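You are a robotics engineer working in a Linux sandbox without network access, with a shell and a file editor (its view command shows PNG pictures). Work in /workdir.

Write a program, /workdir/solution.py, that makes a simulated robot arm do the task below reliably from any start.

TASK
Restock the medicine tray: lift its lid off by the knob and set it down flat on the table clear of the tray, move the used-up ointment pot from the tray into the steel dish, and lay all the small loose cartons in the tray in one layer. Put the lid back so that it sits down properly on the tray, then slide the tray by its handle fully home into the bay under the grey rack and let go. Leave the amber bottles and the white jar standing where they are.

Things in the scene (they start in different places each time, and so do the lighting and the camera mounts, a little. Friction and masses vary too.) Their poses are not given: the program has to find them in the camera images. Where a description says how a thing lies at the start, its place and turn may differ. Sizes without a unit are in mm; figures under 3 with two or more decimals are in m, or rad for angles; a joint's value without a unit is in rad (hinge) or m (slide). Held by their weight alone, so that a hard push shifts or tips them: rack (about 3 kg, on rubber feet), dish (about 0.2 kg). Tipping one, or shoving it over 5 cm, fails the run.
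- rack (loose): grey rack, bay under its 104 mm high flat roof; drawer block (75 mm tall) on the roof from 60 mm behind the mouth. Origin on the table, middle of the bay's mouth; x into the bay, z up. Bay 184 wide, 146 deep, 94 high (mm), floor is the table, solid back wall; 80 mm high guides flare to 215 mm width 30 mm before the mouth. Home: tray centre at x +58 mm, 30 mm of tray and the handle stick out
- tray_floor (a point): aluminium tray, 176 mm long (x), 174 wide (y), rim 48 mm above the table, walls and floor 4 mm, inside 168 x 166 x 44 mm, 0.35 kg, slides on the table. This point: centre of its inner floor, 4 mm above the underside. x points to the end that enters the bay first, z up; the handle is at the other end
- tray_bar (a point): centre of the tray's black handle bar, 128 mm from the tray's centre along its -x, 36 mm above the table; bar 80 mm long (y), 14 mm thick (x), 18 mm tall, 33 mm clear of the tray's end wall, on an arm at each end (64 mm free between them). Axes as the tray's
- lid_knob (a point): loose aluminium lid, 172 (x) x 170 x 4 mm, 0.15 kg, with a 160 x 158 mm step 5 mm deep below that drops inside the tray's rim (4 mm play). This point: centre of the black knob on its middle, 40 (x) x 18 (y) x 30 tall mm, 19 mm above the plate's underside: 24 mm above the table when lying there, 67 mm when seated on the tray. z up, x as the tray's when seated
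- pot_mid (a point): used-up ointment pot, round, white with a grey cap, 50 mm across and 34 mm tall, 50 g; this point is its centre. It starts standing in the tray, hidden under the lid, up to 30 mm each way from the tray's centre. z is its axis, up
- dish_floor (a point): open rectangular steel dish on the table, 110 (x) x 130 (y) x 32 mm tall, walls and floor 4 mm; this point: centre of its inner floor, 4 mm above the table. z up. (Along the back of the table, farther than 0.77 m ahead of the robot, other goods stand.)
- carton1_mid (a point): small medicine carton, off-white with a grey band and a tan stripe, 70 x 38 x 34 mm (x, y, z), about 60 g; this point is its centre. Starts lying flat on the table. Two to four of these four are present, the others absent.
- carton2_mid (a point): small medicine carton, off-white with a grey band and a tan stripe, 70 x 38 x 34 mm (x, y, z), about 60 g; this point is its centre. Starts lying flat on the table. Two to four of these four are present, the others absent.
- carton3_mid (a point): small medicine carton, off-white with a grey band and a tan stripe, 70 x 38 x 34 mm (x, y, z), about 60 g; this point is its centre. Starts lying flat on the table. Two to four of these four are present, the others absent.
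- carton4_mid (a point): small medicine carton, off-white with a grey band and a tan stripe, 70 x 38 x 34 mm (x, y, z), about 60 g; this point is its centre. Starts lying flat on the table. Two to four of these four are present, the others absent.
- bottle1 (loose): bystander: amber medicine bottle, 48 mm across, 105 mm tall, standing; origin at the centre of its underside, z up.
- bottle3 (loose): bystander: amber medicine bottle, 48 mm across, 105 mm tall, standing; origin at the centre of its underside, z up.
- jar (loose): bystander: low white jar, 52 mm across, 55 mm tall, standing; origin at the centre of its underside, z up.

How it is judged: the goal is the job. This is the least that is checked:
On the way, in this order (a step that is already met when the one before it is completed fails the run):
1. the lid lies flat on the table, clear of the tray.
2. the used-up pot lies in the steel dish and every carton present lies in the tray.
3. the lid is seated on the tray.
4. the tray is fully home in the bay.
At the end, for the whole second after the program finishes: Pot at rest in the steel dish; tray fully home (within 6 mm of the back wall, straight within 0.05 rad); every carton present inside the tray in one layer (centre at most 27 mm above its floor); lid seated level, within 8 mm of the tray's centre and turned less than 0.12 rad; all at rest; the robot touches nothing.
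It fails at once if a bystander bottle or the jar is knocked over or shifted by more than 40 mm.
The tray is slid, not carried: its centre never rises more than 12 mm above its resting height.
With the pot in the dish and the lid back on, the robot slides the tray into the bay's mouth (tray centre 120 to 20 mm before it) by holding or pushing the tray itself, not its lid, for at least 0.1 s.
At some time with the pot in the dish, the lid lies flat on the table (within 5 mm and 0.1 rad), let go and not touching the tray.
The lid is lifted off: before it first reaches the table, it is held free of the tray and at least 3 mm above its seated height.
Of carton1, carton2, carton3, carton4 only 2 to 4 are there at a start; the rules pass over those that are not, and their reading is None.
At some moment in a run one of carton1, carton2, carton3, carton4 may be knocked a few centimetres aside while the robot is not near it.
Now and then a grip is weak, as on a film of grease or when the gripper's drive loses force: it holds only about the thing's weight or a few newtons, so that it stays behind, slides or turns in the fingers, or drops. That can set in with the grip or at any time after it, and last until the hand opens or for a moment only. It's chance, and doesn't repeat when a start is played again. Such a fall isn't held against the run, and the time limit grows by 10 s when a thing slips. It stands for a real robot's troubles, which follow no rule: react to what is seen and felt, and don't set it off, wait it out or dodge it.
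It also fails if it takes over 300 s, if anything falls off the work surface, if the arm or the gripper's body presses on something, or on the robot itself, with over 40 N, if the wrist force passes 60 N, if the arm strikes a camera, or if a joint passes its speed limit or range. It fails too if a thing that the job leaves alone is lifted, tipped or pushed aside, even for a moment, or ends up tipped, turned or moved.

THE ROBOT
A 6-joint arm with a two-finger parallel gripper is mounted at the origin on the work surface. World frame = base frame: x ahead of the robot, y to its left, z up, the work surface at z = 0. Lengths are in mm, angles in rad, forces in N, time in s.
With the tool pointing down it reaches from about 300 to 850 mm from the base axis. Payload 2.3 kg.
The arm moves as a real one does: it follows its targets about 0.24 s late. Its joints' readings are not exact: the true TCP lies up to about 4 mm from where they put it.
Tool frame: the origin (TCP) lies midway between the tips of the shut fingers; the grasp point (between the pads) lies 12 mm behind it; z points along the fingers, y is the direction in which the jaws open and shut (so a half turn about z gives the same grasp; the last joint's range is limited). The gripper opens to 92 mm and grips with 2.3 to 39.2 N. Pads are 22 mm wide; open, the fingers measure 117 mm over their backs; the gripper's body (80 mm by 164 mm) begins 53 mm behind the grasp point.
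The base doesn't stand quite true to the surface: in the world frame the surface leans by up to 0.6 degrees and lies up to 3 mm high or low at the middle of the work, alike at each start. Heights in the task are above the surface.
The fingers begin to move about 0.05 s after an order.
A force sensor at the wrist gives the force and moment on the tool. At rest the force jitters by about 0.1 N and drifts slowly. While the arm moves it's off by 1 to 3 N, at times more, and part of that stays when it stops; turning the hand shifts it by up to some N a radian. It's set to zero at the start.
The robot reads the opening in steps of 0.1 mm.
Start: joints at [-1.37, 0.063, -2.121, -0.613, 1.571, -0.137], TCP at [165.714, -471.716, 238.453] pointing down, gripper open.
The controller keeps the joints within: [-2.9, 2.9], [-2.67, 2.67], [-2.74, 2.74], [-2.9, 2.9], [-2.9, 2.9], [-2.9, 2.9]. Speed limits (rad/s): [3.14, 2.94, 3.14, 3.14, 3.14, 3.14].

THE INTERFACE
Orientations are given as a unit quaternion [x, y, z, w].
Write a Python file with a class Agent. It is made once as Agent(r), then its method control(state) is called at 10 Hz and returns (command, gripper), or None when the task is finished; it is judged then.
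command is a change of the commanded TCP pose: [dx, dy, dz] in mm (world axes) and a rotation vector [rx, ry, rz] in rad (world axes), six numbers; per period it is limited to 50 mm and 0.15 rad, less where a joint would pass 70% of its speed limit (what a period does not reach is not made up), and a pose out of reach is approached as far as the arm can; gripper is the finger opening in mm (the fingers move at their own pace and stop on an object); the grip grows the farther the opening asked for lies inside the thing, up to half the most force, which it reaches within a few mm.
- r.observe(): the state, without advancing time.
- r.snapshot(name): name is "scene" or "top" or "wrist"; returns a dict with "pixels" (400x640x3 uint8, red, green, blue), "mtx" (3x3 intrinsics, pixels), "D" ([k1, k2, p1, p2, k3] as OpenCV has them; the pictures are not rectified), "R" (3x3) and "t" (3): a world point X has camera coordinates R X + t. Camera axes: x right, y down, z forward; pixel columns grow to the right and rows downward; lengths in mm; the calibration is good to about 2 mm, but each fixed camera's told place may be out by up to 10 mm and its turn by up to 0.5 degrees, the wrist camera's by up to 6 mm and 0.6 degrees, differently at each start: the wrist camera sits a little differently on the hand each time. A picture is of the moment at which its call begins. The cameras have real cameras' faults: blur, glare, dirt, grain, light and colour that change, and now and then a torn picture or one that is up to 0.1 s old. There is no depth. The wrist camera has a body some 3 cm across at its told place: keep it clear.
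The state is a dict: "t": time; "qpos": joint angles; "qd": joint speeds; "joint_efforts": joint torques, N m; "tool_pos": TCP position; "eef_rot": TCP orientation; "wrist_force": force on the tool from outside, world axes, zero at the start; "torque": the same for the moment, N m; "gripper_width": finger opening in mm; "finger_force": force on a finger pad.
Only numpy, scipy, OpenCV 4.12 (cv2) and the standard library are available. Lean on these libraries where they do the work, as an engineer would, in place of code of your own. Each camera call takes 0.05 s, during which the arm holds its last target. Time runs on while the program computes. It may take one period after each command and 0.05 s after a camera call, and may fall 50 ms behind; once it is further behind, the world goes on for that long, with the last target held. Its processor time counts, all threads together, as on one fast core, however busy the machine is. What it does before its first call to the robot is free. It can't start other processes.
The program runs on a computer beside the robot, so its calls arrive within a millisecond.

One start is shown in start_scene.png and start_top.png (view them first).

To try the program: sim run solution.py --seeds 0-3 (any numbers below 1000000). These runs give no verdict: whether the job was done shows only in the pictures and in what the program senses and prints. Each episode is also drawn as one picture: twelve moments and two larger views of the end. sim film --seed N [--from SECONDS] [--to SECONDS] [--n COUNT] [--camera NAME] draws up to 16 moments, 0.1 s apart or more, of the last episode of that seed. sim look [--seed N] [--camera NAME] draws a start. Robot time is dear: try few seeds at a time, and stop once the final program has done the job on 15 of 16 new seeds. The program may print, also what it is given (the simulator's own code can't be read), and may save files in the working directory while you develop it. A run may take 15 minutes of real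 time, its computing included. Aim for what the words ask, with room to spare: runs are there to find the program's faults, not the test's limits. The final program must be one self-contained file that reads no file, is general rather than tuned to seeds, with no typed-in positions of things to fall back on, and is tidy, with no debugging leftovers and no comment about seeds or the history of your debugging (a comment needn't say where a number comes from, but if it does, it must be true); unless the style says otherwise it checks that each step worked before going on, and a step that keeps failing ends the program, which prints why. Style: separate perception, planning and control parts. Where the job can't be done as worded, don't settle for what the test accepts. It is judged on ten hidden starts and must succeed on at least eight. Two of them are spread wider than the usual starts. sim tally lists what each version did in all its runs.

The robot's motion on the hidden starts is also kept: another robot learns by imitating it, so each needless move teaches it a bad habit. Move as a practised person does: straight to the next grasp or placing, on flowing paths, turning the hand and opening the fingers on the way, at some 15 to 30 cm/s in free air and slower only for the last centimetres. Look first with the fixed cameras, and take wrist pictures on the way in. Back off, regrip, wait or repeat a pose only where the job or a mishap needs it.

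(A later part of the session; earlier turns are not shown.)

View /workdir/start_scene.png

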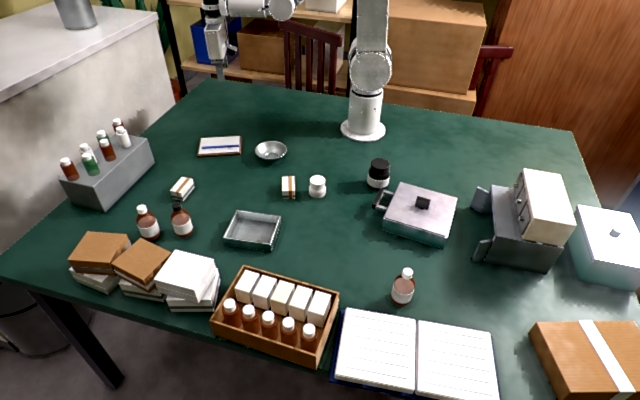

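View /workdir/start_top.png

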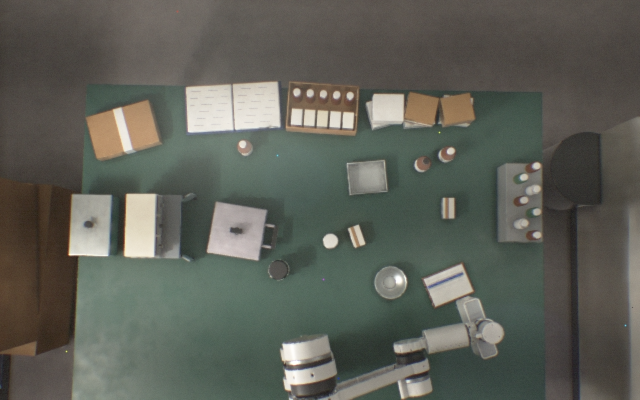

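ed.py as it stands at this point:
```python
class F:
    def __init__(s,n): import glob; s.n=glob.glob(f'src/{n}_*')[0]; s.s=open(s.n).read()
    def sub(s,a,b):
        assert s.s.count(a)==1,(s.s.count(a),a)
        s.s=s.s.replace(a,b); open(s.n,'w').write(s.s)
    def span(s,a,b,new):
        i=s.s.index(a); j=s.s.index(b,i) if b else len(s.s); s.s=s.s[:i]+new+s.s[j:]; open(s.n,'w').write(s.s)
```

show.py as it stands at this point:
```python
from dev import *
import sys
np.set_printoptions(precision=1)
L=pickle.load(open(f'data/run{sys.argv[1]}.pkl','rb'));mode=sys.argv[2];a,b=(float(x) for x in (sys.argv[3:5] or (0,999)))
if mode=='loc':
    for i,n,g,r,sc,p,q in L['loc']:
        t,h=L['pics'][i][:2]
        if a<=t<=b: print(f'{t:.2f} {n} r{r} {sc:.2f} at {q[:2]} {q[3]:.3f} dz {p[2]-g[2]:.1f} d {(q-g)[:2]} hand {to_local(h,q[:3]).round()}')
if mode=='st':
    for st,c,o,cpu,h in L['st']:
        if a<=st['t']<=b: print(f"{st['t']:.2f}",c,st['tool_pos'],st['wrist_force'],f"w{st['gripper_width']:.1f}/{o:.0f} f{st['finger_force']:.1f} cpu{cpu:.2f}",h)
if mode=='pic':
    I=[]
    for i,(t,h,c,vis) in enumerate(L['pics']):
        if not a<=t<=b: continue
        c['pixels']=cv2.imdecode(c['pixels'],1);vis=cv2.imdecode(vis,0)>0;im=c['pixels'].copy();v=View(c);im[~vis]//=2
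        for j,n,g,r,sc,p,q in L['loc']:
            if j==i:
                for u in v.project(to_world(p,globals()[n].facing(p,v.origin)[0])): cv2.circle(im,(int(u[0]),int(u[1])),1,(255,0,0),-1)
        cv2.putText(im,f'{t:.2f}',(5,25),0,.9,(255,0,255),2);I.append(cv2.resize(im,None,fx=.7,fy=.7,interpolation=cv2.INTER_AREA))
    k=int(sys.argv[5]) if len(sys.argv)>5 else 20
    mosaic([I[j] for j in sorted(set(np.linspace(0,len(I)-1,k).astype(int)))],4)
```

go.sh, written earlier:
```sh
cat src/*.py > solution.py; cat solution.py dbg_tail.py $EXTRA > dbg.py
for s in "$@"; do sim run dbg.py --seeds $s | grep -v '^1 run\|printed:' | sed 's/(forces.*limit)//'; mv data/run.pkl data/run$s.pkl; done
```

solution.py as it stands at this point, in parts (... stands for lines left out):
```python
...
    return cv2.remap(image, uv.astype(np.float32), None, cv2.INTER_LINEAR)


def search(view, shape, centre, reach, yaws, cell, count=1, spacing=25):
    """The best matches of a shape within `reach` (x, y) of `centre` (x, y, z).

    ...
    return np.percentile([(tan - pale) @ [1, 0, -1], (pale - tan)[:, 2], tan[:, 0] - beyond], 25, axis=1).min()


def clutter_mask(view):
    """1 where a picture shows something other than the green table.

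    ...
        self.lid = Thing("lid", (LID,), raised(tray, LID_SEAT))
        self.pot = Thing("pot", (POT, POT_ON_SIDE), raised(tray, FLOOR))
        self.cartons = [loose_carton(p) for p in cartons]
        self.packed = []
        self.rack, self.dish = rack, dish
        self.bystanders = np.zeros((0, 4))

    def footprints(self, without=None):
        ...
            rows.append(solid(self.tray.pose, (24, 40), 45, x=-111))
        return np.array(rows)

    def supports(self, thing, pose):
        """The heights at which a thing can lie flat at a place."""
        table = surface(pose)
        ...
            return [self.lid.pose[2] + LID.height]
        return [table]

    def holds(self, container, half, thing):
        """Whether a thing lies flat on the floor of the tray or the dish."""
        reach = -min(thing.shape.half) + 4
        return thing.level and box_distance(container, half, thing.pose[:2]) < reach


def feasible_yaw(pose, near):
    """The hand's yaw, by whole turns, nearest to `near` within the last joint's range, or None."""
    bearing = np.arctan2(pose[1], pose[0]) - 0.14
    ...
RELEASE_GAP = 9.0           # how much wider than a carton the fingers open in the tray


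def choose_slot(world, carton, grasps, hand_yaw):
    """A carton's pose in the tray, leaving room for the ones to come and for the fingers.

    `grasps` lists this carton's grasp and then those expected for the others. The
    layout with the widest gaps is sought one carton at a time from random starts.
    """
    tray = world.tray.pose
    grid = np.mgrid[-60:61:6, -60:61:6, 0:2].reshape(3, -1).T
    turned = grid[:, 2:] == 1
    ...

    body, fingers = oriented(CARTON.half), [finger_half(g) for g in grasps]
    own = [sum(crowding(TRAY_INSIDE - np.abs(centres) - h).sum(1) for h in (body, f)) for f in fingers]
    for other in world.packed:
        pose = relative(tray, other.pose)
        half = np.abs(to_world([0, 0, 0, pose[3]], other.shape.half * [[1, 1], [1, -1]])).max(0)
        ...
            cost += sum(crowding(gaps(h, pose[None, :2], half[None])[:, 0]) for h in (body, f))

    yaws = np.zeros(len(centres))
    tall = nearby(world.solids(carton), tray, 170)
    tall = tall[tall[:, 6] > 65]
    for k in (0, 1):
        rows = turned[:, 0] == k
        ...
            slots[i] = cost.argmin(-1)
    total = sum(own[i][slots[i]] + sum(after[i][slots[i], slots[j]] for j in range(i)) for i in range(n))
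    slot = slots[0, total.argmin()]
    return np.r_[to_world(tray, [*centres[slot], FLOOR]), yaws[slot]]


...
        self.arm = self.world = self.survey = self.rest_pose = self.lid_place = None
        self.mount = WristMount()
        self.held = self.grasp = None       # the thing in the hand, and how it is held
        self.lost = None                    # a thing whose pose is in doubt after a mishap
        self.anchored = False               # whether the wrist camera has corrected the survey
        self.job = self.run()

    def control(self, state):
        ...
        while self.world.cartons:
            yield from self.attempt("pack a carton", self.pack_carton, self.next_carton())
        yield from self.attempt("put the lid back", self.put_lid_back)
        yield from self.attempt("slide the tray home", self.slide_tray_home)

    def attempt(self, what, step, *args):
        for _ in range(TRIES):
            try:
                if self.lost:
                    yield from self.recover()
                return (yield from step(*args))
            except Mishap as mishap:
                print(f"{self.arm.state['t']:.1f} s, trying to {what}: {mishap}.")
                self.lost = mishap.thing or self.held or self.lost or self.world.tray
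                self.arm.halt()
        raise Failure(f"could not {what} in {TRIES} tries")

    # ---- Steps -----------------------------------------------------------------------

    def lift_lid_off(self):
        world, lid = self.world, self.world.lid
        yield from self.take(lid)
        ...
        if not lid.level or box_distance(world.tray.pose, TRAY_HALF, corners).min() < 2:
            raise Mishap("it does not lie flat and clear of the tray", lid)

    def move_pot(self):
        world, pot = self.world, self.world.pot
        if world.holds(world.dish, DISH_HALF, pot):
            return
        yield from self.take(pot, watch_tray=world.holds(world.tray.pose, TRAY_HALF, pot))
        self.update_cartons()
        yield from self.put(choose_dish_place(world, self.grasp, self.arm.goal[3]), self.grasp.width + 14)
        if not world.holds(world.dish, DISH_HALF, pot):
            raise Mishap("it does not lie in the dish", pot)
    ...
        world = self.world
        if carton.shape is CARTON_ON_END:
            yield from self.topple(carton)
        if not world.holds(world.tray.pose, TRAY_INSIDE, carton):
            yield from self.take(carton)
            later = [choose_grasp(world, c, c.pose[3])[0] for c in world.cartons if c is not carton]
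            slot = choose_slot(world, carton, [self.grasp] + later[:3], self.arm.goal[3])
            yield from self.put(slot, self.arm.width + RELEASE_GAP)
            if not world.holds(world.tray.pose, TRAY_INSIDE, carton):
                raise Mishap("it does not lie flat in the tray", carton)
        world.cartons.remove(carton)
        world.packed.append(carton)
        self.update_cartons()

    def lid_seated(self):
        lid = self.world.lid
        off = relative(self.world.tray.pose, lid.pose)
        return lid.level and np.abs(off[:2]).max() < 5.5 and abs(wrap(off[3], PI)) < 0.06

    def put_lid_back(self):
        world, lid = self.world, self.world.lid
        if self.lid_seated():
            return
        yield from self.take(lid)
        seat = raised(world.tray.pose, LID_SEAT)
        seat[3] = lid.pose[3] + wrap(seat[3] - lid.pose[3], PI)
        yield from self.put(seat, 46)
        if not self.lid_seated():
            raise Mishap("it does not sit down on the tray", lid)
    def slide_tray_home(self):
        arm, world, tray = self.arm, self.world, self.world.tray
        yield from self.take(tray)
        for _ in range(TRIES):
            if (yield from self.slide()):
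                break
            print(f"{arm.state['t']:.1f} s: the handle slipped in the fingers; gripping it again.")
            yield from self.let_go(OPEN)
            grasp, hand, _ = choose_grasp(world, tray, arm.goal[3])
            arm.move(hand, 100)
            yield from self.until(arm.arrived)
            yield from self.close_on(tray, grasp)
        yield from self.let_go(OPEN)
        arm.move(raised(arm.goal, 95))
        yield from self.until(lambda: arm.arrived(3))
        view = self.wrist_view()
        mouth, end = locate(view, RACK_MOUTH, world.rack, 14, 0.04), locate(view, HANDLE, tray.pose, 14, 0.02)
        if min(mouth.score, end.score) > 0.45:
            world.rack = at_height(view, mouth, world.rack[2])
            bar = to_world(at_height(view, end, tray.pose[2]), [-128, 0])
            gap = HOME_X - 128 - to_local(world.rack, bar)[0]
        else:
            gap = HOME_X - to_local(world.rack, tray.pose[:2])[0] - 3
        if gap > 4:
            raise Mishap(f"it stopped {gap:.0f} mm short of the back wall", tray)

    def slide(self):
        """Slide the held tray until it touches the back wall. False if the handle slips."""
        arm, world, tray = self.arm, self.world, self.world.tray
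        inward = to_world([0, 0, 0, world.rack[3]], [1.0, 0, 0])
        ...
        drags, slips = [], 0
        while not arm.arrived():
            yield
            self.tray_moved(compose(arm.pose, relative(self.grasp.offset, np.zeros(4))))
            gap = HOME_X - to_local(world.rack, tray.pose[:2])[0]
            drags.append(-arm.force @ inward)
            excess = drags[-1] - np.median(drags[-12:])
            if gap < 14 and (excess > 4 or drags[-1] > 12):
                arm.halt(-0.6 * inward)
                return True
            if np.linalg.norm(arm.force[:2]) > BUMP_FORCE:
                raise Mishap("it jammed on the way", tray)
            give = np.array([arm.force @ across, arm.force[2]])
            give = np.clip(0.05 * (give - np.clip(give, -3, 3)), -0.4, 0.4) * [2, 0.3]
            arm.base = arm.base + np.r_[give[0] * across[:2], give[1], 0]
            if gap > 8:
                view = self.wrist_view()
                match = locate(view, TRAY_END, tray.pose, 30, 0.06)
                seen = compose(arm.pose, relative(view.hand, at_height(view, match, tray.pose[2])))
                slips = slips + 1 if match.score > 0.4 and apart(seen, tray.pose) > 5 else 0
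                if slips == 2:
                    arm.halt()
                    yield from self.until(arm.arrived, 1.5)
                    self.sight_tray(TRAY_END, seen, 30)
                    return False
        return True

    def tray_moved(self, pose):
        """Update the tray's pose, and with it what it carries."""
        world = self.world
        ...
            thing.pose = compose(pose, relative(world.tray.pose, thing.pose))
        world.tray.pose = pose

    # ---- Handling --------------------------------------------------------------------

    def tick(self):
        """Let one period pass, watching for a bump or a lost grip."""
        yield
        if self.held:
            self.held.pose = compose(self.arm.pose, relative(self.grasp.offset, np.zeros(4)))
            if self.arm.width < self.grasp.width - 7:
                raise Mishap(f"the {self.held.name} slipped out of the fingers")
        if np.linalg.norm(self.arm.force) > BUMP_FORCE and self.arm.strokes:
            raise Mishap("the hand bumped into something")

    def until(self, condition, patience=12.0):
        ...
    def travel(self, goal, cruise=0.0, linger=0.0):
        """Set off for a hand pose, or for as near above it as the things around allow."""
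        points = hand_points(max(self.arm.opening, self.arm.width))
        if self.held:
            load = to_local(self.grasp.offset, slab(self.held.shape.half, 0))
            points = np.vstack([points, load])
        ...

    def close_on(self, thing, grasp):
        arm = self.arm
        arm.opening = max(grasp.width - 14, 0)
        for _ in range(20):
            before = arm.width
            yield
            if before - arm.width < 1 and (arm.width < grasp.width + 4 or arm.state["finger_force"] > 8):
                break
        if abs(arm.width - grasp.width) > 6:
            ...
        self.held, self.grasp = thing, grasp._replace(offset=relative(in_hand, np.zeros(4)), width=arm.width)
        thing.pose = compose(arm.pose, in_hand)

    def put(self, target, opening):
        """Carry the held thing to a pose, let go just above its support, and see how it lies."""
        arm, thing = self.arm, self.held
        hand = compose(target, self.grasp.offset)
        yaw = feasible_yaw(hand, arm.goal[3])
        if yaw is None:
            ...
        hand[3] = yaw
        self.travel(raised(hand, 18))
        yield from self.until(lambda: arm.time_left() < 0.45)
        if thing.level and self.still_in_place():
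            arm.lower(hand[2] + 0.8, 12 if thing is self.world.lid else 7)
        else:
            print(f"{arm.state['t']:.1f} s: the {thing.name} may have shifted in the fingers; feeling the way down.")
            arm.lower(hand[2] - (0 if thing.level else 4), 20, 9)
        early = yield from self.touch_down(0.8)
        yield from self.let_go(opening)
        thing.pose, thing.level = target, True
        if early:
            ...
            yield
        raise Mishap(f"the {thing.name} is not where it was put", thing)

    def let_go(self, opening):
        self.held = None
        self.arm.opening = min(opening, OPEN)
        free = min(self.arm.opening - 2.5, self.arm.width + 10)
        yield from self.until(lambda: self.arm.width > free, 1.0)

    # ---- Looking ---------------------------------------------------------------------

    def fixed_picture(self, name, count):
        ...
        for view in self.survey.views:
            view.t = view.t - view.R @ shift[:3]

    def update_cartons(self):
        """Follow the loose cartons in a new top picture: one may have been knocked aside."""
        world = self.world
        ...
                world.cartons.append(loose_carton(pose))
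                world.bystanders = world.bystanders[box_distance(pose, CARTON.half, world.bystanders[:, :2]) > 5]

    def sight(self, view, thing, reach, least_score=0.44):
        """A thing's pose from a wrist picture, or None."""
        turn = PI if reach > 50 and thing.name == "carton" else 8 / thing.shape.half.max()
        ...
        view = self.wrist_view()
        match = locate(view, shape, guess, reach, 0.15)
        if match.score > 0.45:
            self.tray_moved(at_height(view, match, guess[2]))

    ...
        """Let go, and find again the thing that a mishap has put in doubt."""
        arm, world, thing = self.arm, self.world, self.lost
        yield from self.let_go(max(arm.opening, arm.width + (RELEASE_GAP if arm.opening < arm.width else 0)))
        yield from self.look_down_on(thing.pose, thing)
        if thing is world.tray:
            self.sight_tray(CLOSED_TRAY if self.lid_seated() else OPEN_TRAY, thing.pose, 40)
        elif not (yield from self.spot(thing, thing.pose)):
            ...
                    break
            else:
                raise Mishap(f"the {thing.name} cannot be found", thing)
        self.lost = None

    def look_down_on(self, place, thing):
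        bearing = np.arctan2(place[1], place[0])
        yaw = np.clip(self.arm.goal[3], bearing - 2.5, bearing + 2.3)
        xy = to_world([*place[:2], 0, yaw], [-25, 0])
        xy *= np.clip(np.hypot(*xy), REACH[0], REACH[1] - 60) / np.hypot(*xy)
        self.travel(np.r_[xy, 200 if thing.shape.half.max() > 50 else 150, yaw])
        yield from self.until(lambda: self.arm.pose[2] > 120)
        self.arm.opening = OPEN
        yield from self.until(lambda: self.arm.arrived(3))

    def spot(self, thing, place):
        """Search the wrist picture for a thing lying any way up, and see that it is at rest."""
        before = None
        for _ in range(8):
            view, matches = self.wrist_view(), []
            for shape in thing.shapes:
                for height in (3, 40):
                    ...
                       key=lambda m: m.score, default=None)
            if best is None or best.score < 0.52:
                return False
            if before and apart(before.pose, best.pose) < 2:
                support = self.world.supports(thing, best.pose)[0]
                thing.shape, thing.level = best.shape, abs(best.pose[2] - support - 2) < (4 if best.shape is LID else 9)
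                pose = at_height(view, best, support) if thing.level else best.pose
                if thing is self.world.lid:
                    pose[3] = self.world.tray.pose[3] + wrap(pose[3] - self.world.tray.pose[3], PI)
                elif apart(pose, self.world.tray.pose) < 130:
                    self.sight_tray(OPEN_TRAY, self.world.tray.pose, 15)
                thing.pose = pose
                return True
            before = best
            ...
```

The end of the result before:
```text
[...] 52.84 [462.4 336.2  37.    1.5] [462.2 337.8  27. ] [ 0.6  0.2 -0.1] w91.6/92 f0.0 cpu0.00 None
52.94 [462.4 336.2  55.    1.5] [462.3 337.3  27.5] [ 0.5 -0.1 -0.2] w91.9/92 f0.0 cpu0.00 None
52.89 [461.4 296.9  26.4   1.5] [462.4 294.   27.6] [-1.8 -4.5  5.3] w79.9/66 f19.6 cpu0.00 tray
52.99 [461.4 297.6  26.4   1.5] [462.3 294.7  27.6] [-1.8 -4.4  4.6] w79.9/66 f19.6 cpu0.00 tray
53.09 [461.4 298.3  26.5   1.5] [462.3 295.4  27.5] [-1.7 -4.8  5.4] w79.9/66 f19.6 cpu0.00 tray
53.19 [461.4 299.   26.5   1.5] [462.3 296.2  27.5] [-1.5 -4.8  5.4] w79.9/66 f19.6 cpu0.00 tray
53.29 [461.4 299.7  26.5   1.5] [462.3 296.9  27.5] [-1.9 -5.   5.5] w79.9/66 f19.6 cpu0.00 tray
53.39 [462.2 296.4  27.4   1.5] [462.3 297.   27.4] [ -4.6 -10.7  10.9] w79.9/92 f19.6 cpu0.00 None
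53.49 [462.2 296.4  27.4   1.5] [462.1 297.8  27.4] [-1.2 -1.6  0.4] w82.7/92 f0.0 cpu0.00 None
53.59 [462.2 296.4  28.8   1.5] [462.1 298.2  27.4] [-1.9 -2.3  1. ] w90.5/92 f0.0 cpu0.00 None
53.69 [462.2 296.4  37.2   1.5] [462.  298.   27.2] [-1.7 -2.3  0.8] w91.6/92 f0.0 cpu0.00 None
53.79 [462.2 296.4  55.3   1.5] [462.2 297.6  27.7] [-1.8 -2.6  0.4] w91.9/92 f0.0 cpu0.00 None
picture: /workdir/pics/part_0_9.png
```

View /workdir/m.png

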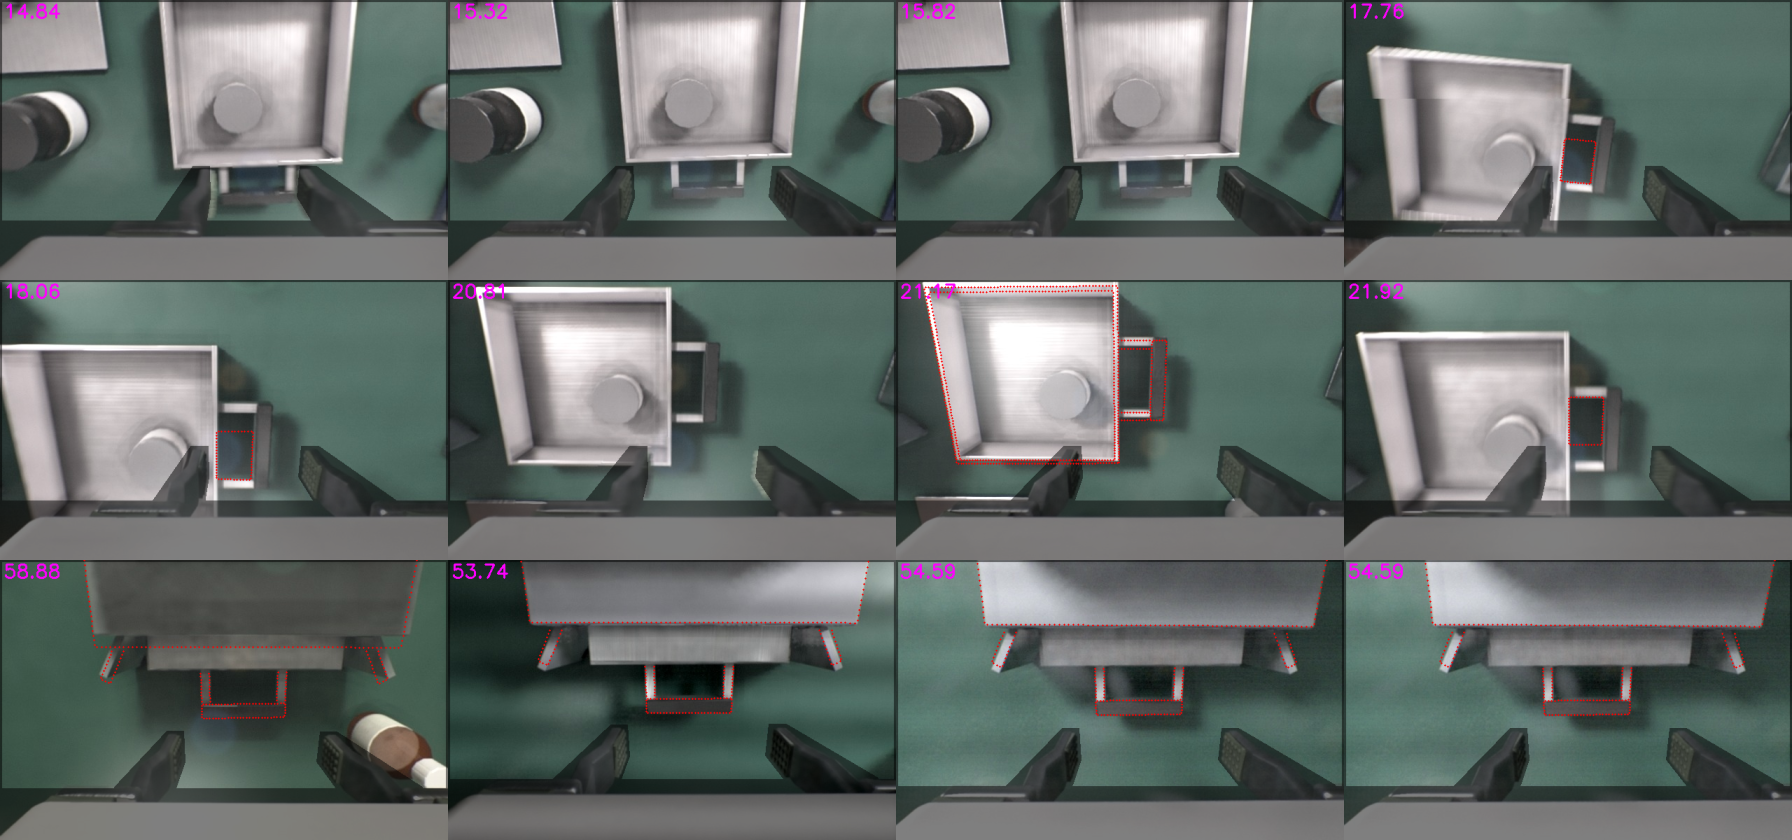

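```bash
cd /workdir; python3 - <<'E'
from ed import F
f=F('b')
f.sub('def clutter_mask','''def looks_pale(view, match):
    """Whether a supposed pot or carton is light in colour, and so no gap, knob or patch of table."""
    shape = match.shape
    grid = np.array([(x, y, 1) for x in (-0.7, -0.2, 0.2, 0.7) for y in (-0.7, -0.2, 0.2, 0.7)])
    red, green, _ = np.percentile(view.colour(to_world(match.pose, grid * [*shape.half, shape.height])), 60, axis=0)
    around = view.colour(to_world(match.pose, circle(shape.half.max() + 8, shape.height)))[:, 0]
    return red > 0.85 * green and red > 0.55 * np.median(around)


def find_fallen(view, shapes, place, allowed):
    """The best match near a place for a thing that may lie any way up, or lean; or None."""
    matches = []
    for rank, shape in enumerate(shapes):
        for height in (3, 40):
            centre = np.r_[place[:2], surface(place) + height]
            for rough in search(view, shape, centre, 130, yaw_range(shape, cell=3.0), 3.0, 4):
                if rough.score < 0.22 or not allowed(rough):
                    continue
                fits = refine(view, shape, rough.pose, 10.0, (6, 4, 3, 2, 2)), refine_tilted(view, shape, rough.pose)
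                for match, doubt in zip(fits, (0, 0.08)):
                    if (allowed(match) and -8 < match.pose[2] - surface(match.pose) < 70
                            and (shape is LID or looks_pale(view, match))):
                        telling = shape is POT or shape is CARTON and stripe_contrast(view, match.pose) > 17
                        matches.append((match.score - doubt - 0.06 * rank + 0.15 * telling, match))
    merit, best = max(matches, key=lambda m: m[0], default=(0, None))
    return best if merit > (0.5 if LID in shapes else 0.6) else None


def clutter_mask''')
f=F('d')
f.sub('    def halt(','''    def stop(self):
        """Drop all movement and let the arm run out to its last target."""
        self.base, self.strokes = self.sent, []

    def halt(''')
f.sub('''    @property
    def goal(''','''    @property
    def grip_is_weak(self):
        return self.state["finger_force"] < 8

    @property
    def goal(''')
f=F('e')
f.sub('''self.world.tray
                self.arm.halt()
''','''self.world.tray
                if self.arm.strokes:
                    self.arm.stop()
''')
f.sub('''            raise Mishap("the hand bumped''','''            self.arm.halt()
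            raise Mishap("the hand bumped''')
f.sub('''                raise Mishap("it jammed''','''                arm.halt()
                raise Mishap("it jammed''')
f.span('    def lift_lid_off','    def move_pot','''    def lid_is_off(self):
        lid = self.world.lid
        covered = to_world(lid.pose, slab(LID.half, 0)[:, :2])
        return lid.level and box_distance(self.world.tray.pose, TRAY_HALF, covered).min() > 3

    def lift_lid_off(self):
        world, lid = self.world, self.world.lid
        yield from self.take(lid)
        if not self.anchored:
            self.anchor(lid.pose - world.tray.pose)
            world.pot.pose = raised(world.tray.pose, FLOOR)
        yield from self.put(self.lid_place, 46)
        if not self.lid_is_off():
            raise Mishap("it does not lie flat and clear of the tray", lid)

''')
f.span('        for _ in range(TRIES):\n            if (yield from self.slide','        view = self.wrist_view()\n        mouth','''        for _ in range(TRIES):
            outcome = yield from self.slide()
            if outcome != "slipped":
                break
            yield from self.regrip()
        yield from self.let_go(OPEN)
        arm.move(raised(arm.goal, 95))
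        yield from self.until(lambda: arm.arrived(3))
''')
f.span('            gap = HOME_X - 128','    def slide(','''            home = HOME_X - 128 - to_local(world.rack, bar)[0] < (7 if outcome == "touched" else 3)
        else:
            home = outcome == "touched"
        if not home:
            raise Mishap("it stopped short of the back wall", tray)

''')
f.sub('''until it touches the back wall. False if the handle slips."""''','''up to the back wall. Tells how that ended: touched, slipped or short."""''')
f.sub('''                arm.halt(-0.6 * inward)
                return True''','''                arm.halt(-0.6 * inward)
                return "touched"''')
f.span('                if slips == 2:','    def tray_moved','''            if slips == 2 or arm.grip_is_weak:
                arm.stop()
                yield from self.until(lambda: arm.arrived(2), 1.0)
                self.sight_tray(TRAY_END, tray.pose, 36)
                return "slipped"
        return "short"

''')
f.sub('''        if self.held:
            self.held.pose = compose''','''        if self.held and self.held is not self.world.tray:
            self.held.pose = compose''')
f.sub('arm.state["finger_force"] > 8','not arm.grip_is_weak')
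f.span('        hand = compose(target, self.grasp.offset)','        if thing.level and self.still','''        for _ in range(TRIES):
            if (yield from self.carry(target)):
                break
            yield from self.regrip()
        else:
            raise Mishap(f"the grip on the {thing.name} stays weak")
        hand = compose(target, self.grasp.offset)
''')
f.sub('    def put(self','''    def regrip(self):
        """Open the hand on a thing that still rests on its support, and grip it afresh."""
        arm, thing, grasp = self.arm, self.held, self.grasp
        print(f"{arm.state['t']:.1f} s: the grip on the {thing.name} is failing; gripping it again.")
        yield from self.let_go(grasp.opening)
        hand = compose(thing.pose, grasp.offset)
        arm.move(np.r_[hand[:2], arm.goal[2], arm.goal[3] + wrap(hand[3] - arm.goal[3])], 120)
        arm.lower(hand[2], 3, 40)
        if (yield from self.touch_down(2.0)):
            raise Mishap(f"the fingers struck the {thing.name}", thing)
        yield from self.close_on(thing, grasp)

    def carry(self, target):
        """Take the held thing towards a pose. False if the grip fails before it is off its support."""
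        arm, thing = self.arm, self.held
        hand, resting = compose(target, self.grasp.offset), thing.pose
        yaw = feasible_yaw(hand, arm.goal[3])
        if yaw is None:
            raise Mishap(f"the hand cannot be turned to set the {thing.name} down")
        self.travel(np.r_[hand[:2], hand[2] + 18, yaw])
        yield from self.until(lambda: arm.grip_is_weak or thing.pose[2] > resting[2] + 1, 1.5)
        if arm.grip_is_weak and thing.pose[2] <= resting[2] + 1:
            arm.stop()
            thing.pose = resting
            return False
        yield from self.until(lambda: arm.time_left() < 0.45)
        return True

    def put(self''')
f.sub('if thing.level and self.still_in_place():','if thing.level and (arm.grip_is_weak or self.still_in_place()):')
f.span('            view, matches = self.wrist_view(), []','            if before and','''            view = self.wrist_view()
            best = find_fallen(view, thing.shapes, place, lambda match: not self.taken(thing, match.pose))
            if best is None:
                return False
''')
E
cat > fault_tail.py <<'E'
_S=dict(t0=None,n=0)
def fault(s,c):
    t=s.arm.state['t']
    if _S['n']>0: _S['n']-=1; return c[0],_S['w']
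    if not s.held: _S['t0']=None; return c
    if _S['t0'] is None:
        _S['t0']=t; q=DROPS.get(s.held.name); _S['T']=q.pop(0) if q else None
    if _S['T'] and t-_S['t0']>_S['T']:
        _S.update(T=None,n=1,w=s.arm.width+6); print('INJECT drop',s.held.name,round(t,1),s.arm.pose); return c[0],_S['w']
    return c
E
(cat fault_tail.py; echo "DROPS=dict(lid=[0.85],pot=[1.3],carton=[1.2,None,2.2,None,1.8])")>f1.py; EXTRA=f1.py sh go.sh 9 7
```

```text
seed 9: ran (92.14 s, 2.34 s of it while the program computed)
  peaks : {'wrist_N': 26.1, 'joint_speed': 0.51}
    INJECT drop lid 7.0 [447.9  249.72 139.95   1.79]
    7.4 s, trying to lift the lid off: the lid slipped out of the fingers.
    12.7 s: the lid may have shifted in the fingers; feeling the way down.
    14.1 s, trying to lift the lid off: the lid touched down early.
    INJECT drop pot 24.4 [581.23  33.43  80.32   1.3 ]
    24.9 s, trying to move the pot to the dish: the pot slipped out of the fingers.
    INJECT drop carton 35.4 [576.9  -88.66  80.03   1.9 ]
    35.8 s, trying to pack a carton: the carton slipped out of the fingers.
    INJECT drop carton 49.4 [575.37 206.52  67.7    1.74]
    50.0 s, trying to pack a carton: the carton touched down early.
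    INJECT drop carton 66.6 [483.63   7.99  79.32  -1.39]
    67.0 s, trying to pack a carton: the carton slipped out of the fingers.
    86.6 s: the grip on the tray is failing; gripping it again.
    Done: the tray is restocked and home.
    packed [array([ 55.59, -24.  ,  -1.57]), array([-35.07, -43.13,  -3.13]), array([-41.03,  30.66,  -1.57]), array([20.83, 42.05, -3.13])] lid [ 1.33 -0.11 43.    0.01] tray [56.2  -0.76 -0.45  0.  ]
seed 9 drawn, picture: /workdir/pics/film_41_9.png
seed 7: ran (73.86 s, 2.16 s of it while the program computed)
  peaks : {'wrist_N': 15.01, 'joint_speed': 0.47}
    INJECT drop lid 7.4 [419.44 242.67 140.56   1.62]
    7.8 s, trying to lift the lid off: the lid slipped out of the fingers.
    INJECT drop pot 19.2 [591.22  37.91  80.26   1.32]
    19.6 s, trying to move the pot to the dish: the pot slipped out of the fingers.
    INJECT drop carton 30.9 [ 489.38 -146.36   79.23    1.4 ]
    31.3 s, trying to pack a carton: the carton slipped out of the fingers.
    INJECT drop carton 45.2 [457.55 204.57  89.28  -0.03]
    45.6 s, trying to pack a carton: the carton slipped out of the fingers.
    Done: the tray is restocked and home.
    packed [array([ 29.21, -33.72,   0.  ]), array([ 14.1 , -14.29,  -0.19]), array([-43.47,  38.25,   3.13])] lid [-1.31  1.34 43.    0.  ] tray [58.22  0.34 -0.44  0.  ]
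seed 7 drawn, picture: /workdir/pics/film_42_7.png
```

```bash
cd /workdir; python3 show.py 7 pic 45 61 12; cp m.png a.png; python3 show.py 9 pic 7 16 8; python3 -c "
import cv2,numpy as np
cv2.imwrite('m.png',np.vstack([cv2.imread('a.png'),cv2.imread('m.png')]))"
```

View /workdir/m.png

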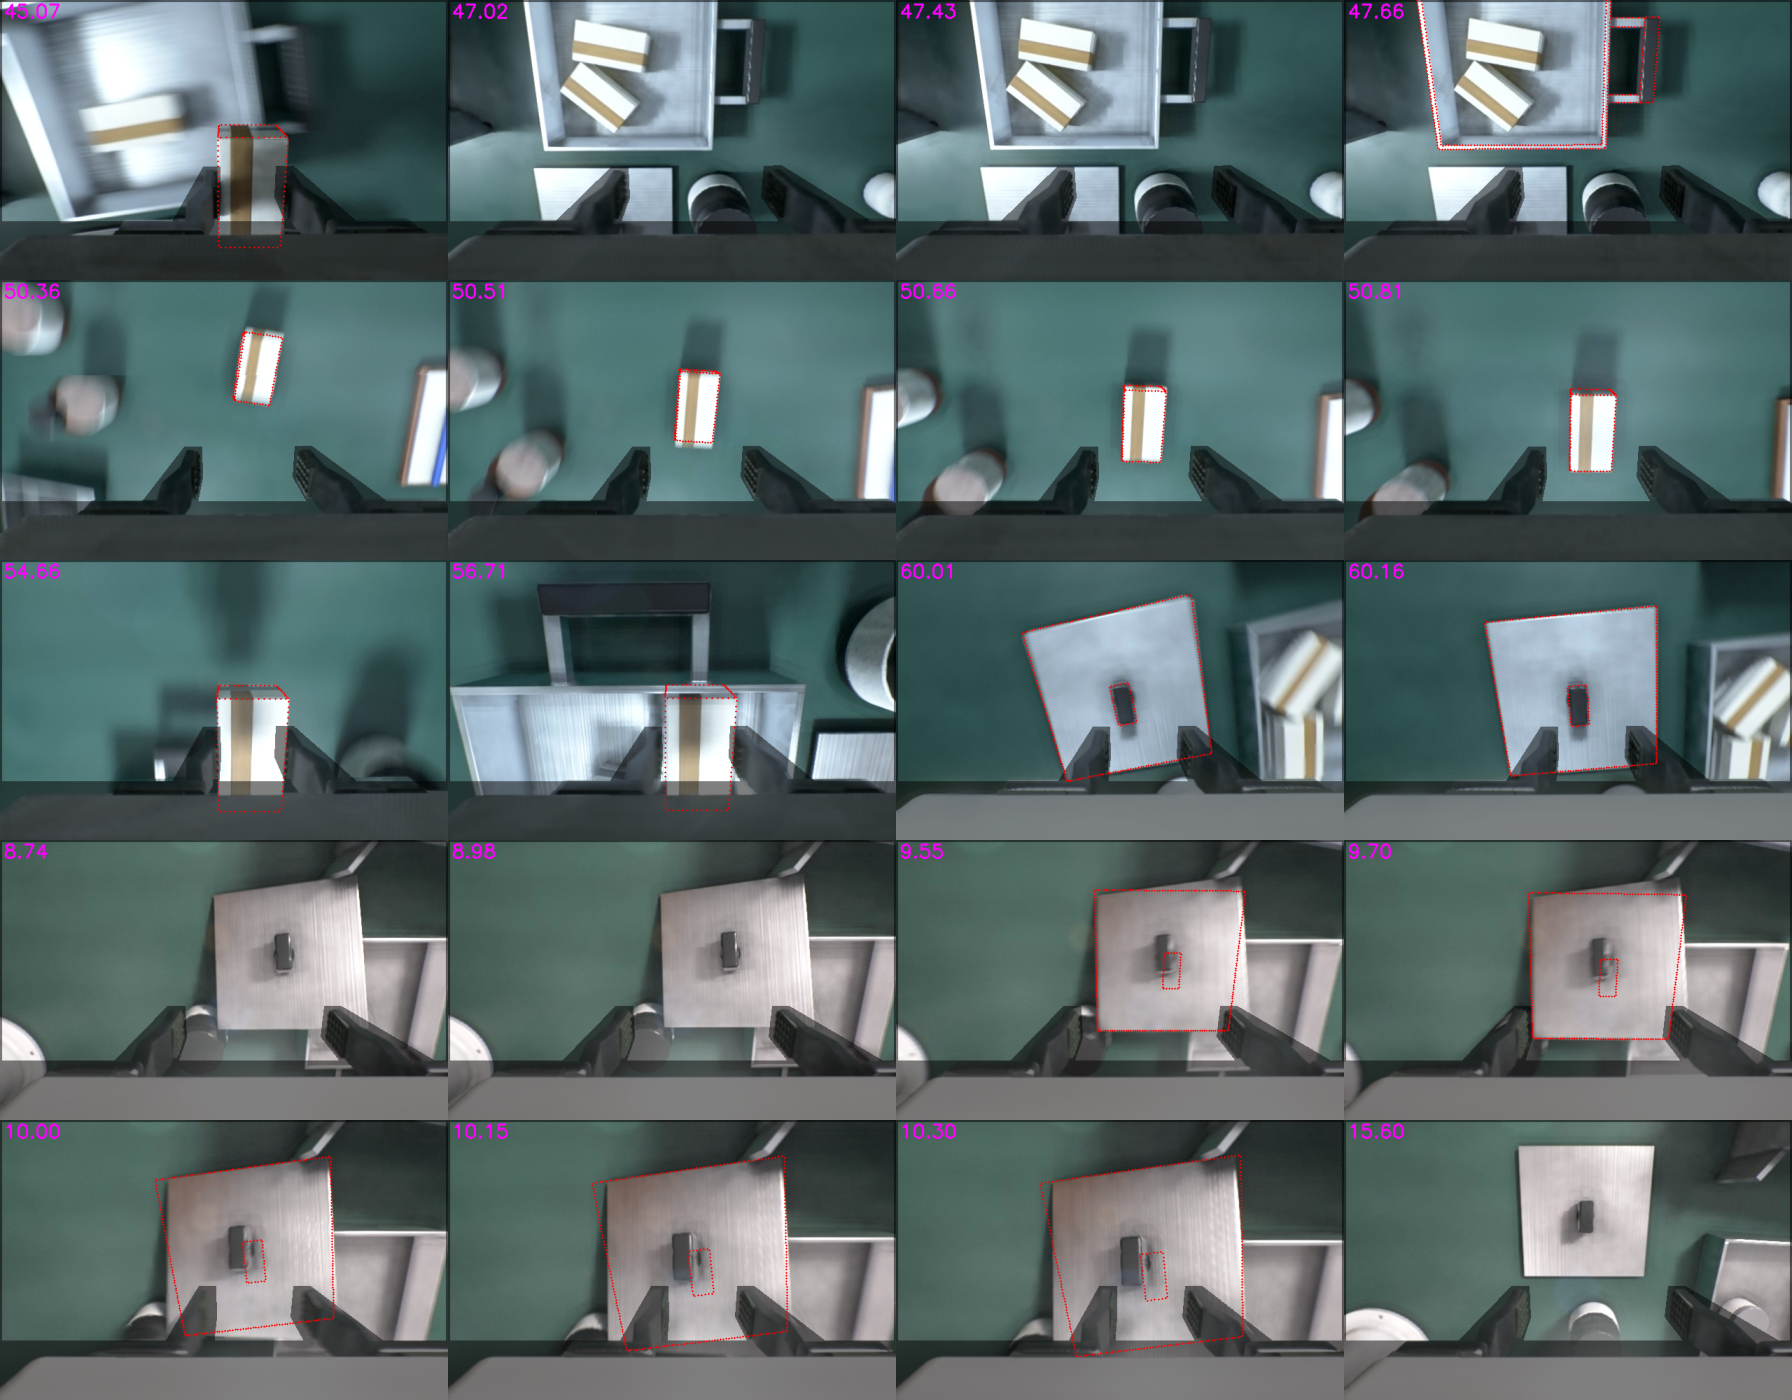

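```bash
cd /workdir; python3 - <<'E'
from ed import F
f=F('c')
f.sub('''    return np.r_[to_world(tray, [*centres[slot], FLOOR]), yaws[slot]]''','''    return np.r_[to_world(tray, [*centres[slot], FLOOR]), yaws[slot]], total.min() < 1.3''')
f.sub('''from random starts.
''','''from random starts.
    Also tells whether that layout leaves room enough.
''')
f.span('    def supports(','    def holds(','''    def support(self, thing, pose):
        """The height at which a thing lies flat at a place."""
        table = surface(pose)
        if box_distance(self.tray.pose, TRAY_HALF, pose[:2]) < 0:
            return table + (LID_SEAT if thing is self.lid else FLOOR)
        if box_distance(self.dish, DISH_HALF, pose[:2]) < 0:
            return table + FLOOR
        if thing is not self.lid and box_distance(self.lid.pose, LID.half, pose[:2]) < 0:
            return self.lid.pose[2] + LID.height
        return table

''')
f.span('    def holds(','def feasible_yaw','''    def in_tray(self, thing):
        return thing.level and box_distance(self.tray.pose, TRAY_HALF, thing.pose[:2]) < -15

    def in_dish(self, thing):
        return thing.level and box_distance(self.dish, DISH_HALF, thing.pose[:2]) < -15

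    def lid_is_off(self):
        covered = to_world(self.lid.pose, slab(LID.half, 0, 10))
        return self.lid.level and all(box_distance(pose, half, covered[:, :2]).min() > 3
                                      for pose, half in self.footprints(self.lid))

    def lid_is_seated(self):
        off = relative(self.tray.pose, self.lid.pose)
        return self.lid.level and np.abs(off[:2]).max() < 5.5 and abs(wrap(off[3], PI)) < 0.06

    def move_tray(self, pose):
        """Update the tray's pose, and with it what it carries."""
        pose = on_table(pose)
        for thing in self.packed + ([self.lid] if self.lid_is_seated() else []):
            thing.pose = compose(pose, relative(self.tray.pose, thing.pose))
        self.tray.pose = pose

    def follow_cartons(self, sightings, handled):
        """Match the cartons to their sightings from above: one may have been knocked aside."""
        known = [c for c in self.cartons + self.packed if c is not handled]
        unseen = [c for c in known if all(apart(c.pose, p) > 10 for p in sightings)]
        for pose in [p for p in sightings if all(apart(c.pose, p) > 10 for c in known)]:
            carton = min(unseen, key=lambda c: apart(c.pose, pose), default=None)
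            if carton and apart(carton.pose, pose) < 150:
                carton.pose = np.r_[pose[:2], self.support(carton, pose), pose[3]]
                unseen.remove(carton)
            elif len(self.cartons + self.packed) < 4 and apart(pose, self.tray.pose) > 120:
                self.cartons.append(loose_carton(pose))
                self.bystanders = self.bystanders[box_distance(pose, CARTON.half, self.bystanders[:, :2]) > 5]


''')
f=F('e')
for a,b in [('world.holds(world.dish, DISH_HALF, pot)','world.in_dish(pot)'),('world.holds(world.tray.pose, TRAY_HALF, pot)','world.in_tray(pot)'),('world.holds(world.tray.pose, TRAY_INSIDE, carton)','world.in_tray(carton)'),('supports(thing, best.pose)[0]','support(thing, best.pose)')]:
    f.s=f.s.replace(a,b)
f.span('    def lid_is_off','    def lift_lid_off','')
f.span('    def lid_seated','    def put_lid_back','')
f.span('    def tray_moved','    # ---- Handling','')
f.s=f.s.replace('self.lid_seated()','world.lid_is_seated()').replace('self.lid_is_off()','world.lid_is_off()').replace('self.tray_moved(compose','world.move_tray(compose').replace('self.tray_moved(','self.world.move_tray(').replace('        self.update_cartons()\n','')
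f.sub('''        yield from self.take(lid)
        if not self.anchored''','''        if world.lid_is_off():
            return
        yield from self.take(lid)
        if not self.anchored''')
f.span('        if not world.in_tray(carton):\n            yield from self.take','            yield from self.put(slot','''        later = [choose_grasp(world, c, c.pose[3])[0] for c in world.cartons if c is not carton]
        fell_in = world.in_tray(carton)
        if not fell_in or later and not choose_slot(world, world.packed + [carton], later, self.arm.goal[3])[1]:
            yield from self.take(carton)
            slot, _ = choose_slot(world, world.packed, [self.grasp] + later, self.arm.goal[3])
''')
f.span('    def update_cartons','    def sight(','''    def glance_at_cartons(self, handled):
        """Use the moment in which the fingers move to look at the other cartons from above."""
        if handled not in (self.world.lid, self.world.tray):
            yield
            self.survey.renew(self.fixed_picture("top", 1)[1])
            sightings = [p for p in self.survey.cartons(thorough=False) if apart(p, self.arm.pose) > 45]
            self.world.follow_cartons(sightings, handled)
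            self.arm.state = self.robot.observe()

''')
f.sub('''        arm.opening = max(grasp.width - 14, 0)
''','''        arm.opening = max(grasp.width - 14, 0)
        yield from self.glance_at_cartons(thing)
''')
f.span('        self.held = None\n        self.arm.opening = min','    # ---- Looking','''        arm, thing, self.held = self.arm, self.held, None
        arm.opening = min(opening, OPEN)
        free = min(arm.opening - 2.5, arm.width + 10)
        if glance:
            yield from self.glance_at_cartons(thing)
        yield from self.until(lambda: arm.width > free, 1.0)

''')
f.sub('def let_go(self, opening):','def let_go(self, opening, glance=False):')
f.sub('yield from self.let_go(opening)','yield from self.let_go(opening, glance=not early)')
f.sub('''                elif apart(pose, self.world.tray.pose) < 130:
                    self.sight_tray(OPEN_TRAY, self.world.tray.pose, 15)
''','')
f.sub('''        self.lost = None

    def look_down''','''        if thing not in (world.lid, world.tray) and apart(thing.pose, world.tray.pose) < 150:
            yield from self.check_tray()
        self.lost = None

    def check_tray(self):
        """See whether a fall has moved the tray or the cartons in it."""
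        world = self.world
        self.sight_tray(OPEN_TRAY, world.tray.pose, 15)
        for carton in list(world.packed):
            pose = self.sight(self.wrist_view(), carton, 8, least_score=0.58)
            if pose is not None:
                carton.pose = pose
            elif (yield from self.spot(carton, carton.pose, 70)) and not world.in_tray(carton):
                world.packed.remove(carton)
                world.cartons.append(carton)

    def look_down''')
f.sub('def spot(self, thing, place):','def spot(self, thing, place, reach=130):')
f.sub('thing.shapes, place, lambda','thing.shapes, place, reach, lambda')
f.sub('''        yield from self.look_down_on(thing.pose, thing)
''','''        at_tray = thing is not world.lid and apart(thing.pose, world.tray.pose) < 100
        yield from self.look_down_on(world.tray.pose if at_tray else thing.pose, thing)
''')
f.sub('200 if thing.shape.half.max() > 50 else 150','200 if thing.shape.half.max() > 50 else 170')
f.sub('CLOSED_TRAY if world.lid_is_seated() else OPEN_TRAY','CLOSED_TRAY if self.closed else OPEN_TRAY')
f.sub('''        yield from self.attempt("slide''','''        self.world.closed = True
        yield from self.attempt("slide''')
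f.sub('if self.closed','if world.closed')
f=F('c')
f.sub('        self.packed = []\n','        self.packed = []\n        self.closed = False         # the lid is back on\n')
f.sub('[self.lid] if self.lid_is_seated() else','[self.lid] if self.closed else')
f.sub('def choose_slot(world, carton,','def choose_slot(world, packed,')
f.sub('for other in world.packed:','for other in packed:')
f.sub('nearby(world.solids(carton), tray, 170)','nearby(world.solids(), tray, 170)')
f.sub('tall[:, 6] > 65','tall[:, 6] > 75')
f=F('b')
f.sub('shapes, place, allowed','shapes, place, reach, allowed');f.sub('centre, 130, yaw','centre, reach, yaw')
E
cat >> dbg_tail.py <<'E'
_fc=World.follow_cartons
def _f(w,S,h):
    C=w.cartons+w.packed;b=[c.pose.copy() for c in C];_fc(w,S,h)
    for c,p in zip(C,b):
        if apart(c.pose,p)>0: print('MOVED',c in w.packed,p,c.pose)
    if len(w.cartons+w.packed)>len(C): print('NEW',w.cartons[-1].pose)
World.follow_cartons=_f
_sp=_A.spot
def _s(s,t,*a):
    r=yield from _sp(s,t,*a); print('  spot',t.name,r,t.pose,t.shapes.index(t.shape),t.level); return r
Agent.spot=_s
_co=_A.close_on
def _c(s,t,g):
    room=clearance(to_world(s.arm.pose,hand_points(g.opening)),s.world.solids(t))
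    if room<6: print('  tight',t.name,room,g)
    yield from _co(s,t,g)
Agent.close_on=_c
E
(cat fault_tail.py; echo "DROPS=dict(lid=[None,0.9],pot=[0.55],carton=[1.55,None,1.9,None,1.7])")>f1.py; EXTRA=f1.py sh go.sh 10 16 22
```

```text
seed 10: ran (93.23 s, 6.78 s of it while the program computed)
  peaks : {'wrist_N': 29.04, 'joint_speed': 0.47}
    5.8 s: the grip on the lid is failing; gripping it again.
    INJECT drop lid 7.8 [450.3  207.97 142.05   1.6 ]
    8.2 s, trying to lift the lid off: the lid slipped out of the fingers.
      spot lid True [394.88 244.01  -7.11   1.67] 0 False
    12.1 s, trying to lift the lid off: the fingers struck something on the way to the lid.
    12.2 s, trying to lift the lid off: the hand bumped into something.
      spot lid True [395.89 264.68  24.03   1.7 ] 0 False
      tight lid -1.2204232215881348 Grasp(offset=array([ 0,  0, 17,  0]), width=18, opening=46, cost=0)
    17.1 s: the lid may have shifted in the fingers; feeling the way down.
    19.8 s, trying to lift the lid off: the lid touched down early.
      spot lid True [287.02 299.25  -1.02   1.62] 0 True
    MOVED False [ 555.12 -353.84    4.96    0.33] [ 594.58 -364.08    5.27    0.35]
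    INJECT drop pot 25.9 [521.52 123.08  59.49   1.62]
    26.3 s, trying to move the pot to the dish: the pot slipped out of the fingers.
      spot pot True [514.46 122.78   5.06  -0.  ] 0 True
      tight carton 5.479223251342773 Grasp(offset=array([-18,   0,  11,   0]), width=np.float64(38.0), opening=np.float64(62.0), cost=5.3999999999999995)
    INJECT drop carton 38.1 [ 565.04 -214.15  140.37    0.25]
    38.5 s, trying to pack a carton: the carton slipped out of the fingers.
      spot carton True [577.53  12.83  51.46   0.39] 0 False
    44.4 s, trying to pack a carton: the fingers did not close properly on the carton.
      spot carton False [577.93  12.05  51.46   0.29] 0 False
      spot carton True [444.46 -81.25   2.53  -0.48] 1 True
    INJECT drop carton 66.8 [512.6  105.54  88.92   1.57]
    67.2 s, trying to pack a carton: the carton slipped out of the fingers.
      spot carton True [481.85 180.73  42.44   0.37] 0 False
    72.4 s, trying to pack a carton: the fingers did not close properly on the carton.
      spot carton True [373.45 294.83  30.79  -1.57] 0 False
    78.1 s, trying to pack a carton: the carton is not where it was seen.
      spot carton False [373.45 294.83  30.79  -1.57] 0 False
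      spot carton False [373.45 294.83  30.79  -1.57] 0 False
      spot carton False [373.45 294.83  30.79  -1.57] 0 False
      spot carton True [464.85 717.75  -3.92  -0.01] 1 True
    Stopped: the carton is out of reach.
    packed [array([-40.39, -38.89,  -1.61])] lid [137.83 217.7   -1.55  -0.  ] tray [-183.88  -12.99    1.5     0.14]
seed 10 drawn, picture: /workdir/pics/film_43_10.png
seed 16: ran (245.2 s, 4.7 s of it while the program computed)
  peaks : {'wrist_N': 6.23, 'joint_speed': 0.52}
    INJECT drop pot 27.0 [497.79 155.24  60.02   1.64]
    27.4 s, trying to move the pot to the dish: the pot slipped out of the fingers.
      spot pot True [492.86 131.1    4.93   0.  ] 0 True
    52.1 s: the pot may have shifted in the fingers; feeling the way down.
    INJECT drop carton 72.3 [551.01 -31.31  81.1    1.58]
    72.7 s, trying to pack a carton: the carton slipped out of the fingers.
      spot carton True [567.61  16.5    2.07  -1.45] 0 True
    INJECT drop carton 117.6 [472.49 101.78  90.06   0.24]
    118.0 s, trying to pack a carton: the carton slipped out of the fingers.
      spot carton True [476.35 150.3    4.73   0.16] 0 True
    NEW [ 406.03 -297.54    4.15   -0.8 ]
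    158.1 s, trying to pack a carton: the carton is not where it was seen.
      spot carton True [ 288.33 -425.29   58.34   -1.18] 0 False
    174.2 s, trying to pack a carton: the carton is not where it was seen.
      spot carton True [ 286.26 -432.52    4.97   -1.18] 0 True
      tight carton -22.988677978515625 Grasp(offset=array([-18,   0,  11,   0]), width=np.float64(38.0), opening=np.float64(62.0), cost=5.3999999999999995)
    MOVED True [460.9  217.69   4.5    0.1 ] [470.62 222.24   4.12   0.04]
    196.9 s, trying to pack a carton: the fingers did not close properly on the carton.
      spot carton True [ 310.22 -488.94    5.49   -1.18] 0 True
      tight carton -27.634172314686065 Grasp(offset=array([ 0,  0, 11,  0]), width=np.float64(38.0), opening=np.float64(62.0), cost=0.0)
    220.8 s, trying to pack a carton: the fingers did not close properly on the carton.
      spot carton True [ 311.47 -492.09    5.52   -1.17] 0 True
      tight carton -27.633763997095706 Grasp(offset=array([ 0,  0, 11,  0]), width=np.float64(38.0), opening=np.float64(62.0), cost=0.0)
    243.9 s, trying to pack a carton: the fingers did not close properly on the carton.
    Stopped: could not pack a carton in 5 tries.
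    packed [array([ 34.25, -42.54,   3.14]), array([-32.42,  22.79,  -1.51]), array([39.73, 21.36, -1.63])] lid [ 85.58 232.48  -1.14   0.  ] tray [-176.55  -16.91    1.47    0.14]
seed 16 drawn, picture: /workdir/pics/film_44_16.png
seed 22: stopped at 41.03 s: the force at the wrist passed 60 N (41.03 s, 1.18 s of it while the program computed)
  peaks : {'wrist_N': 61.75, 'joint_speed': 0.45}
    INJECT drop pot 12.8 [493.78 159.46  58.89   1.67]
    13.2 s, trying to move the pot to the dish: the pot slipped out of the fingers.
      spot pot True [505.84 146.45   4.85  -0.  ] 0 True
    17.2 s: the grip on the pot is failing; gripping it again.
    INJECT drop carton 25.9 [508.47 -11.86  79.34   0.33]
    26.3 s, trying to pack a carton: the carton slipped out of the fingers.
      spot carton True [507.14  36.83   1.74   0.2 ] 0 True
    INJECT drop carton 40.6 [510.14 153.    71.51  -1.35]
seed 22 drawn, picture: /workdir/pics/film_45_22.png
mv: cannot stat 'data/run.pkl': No such file or directory
```

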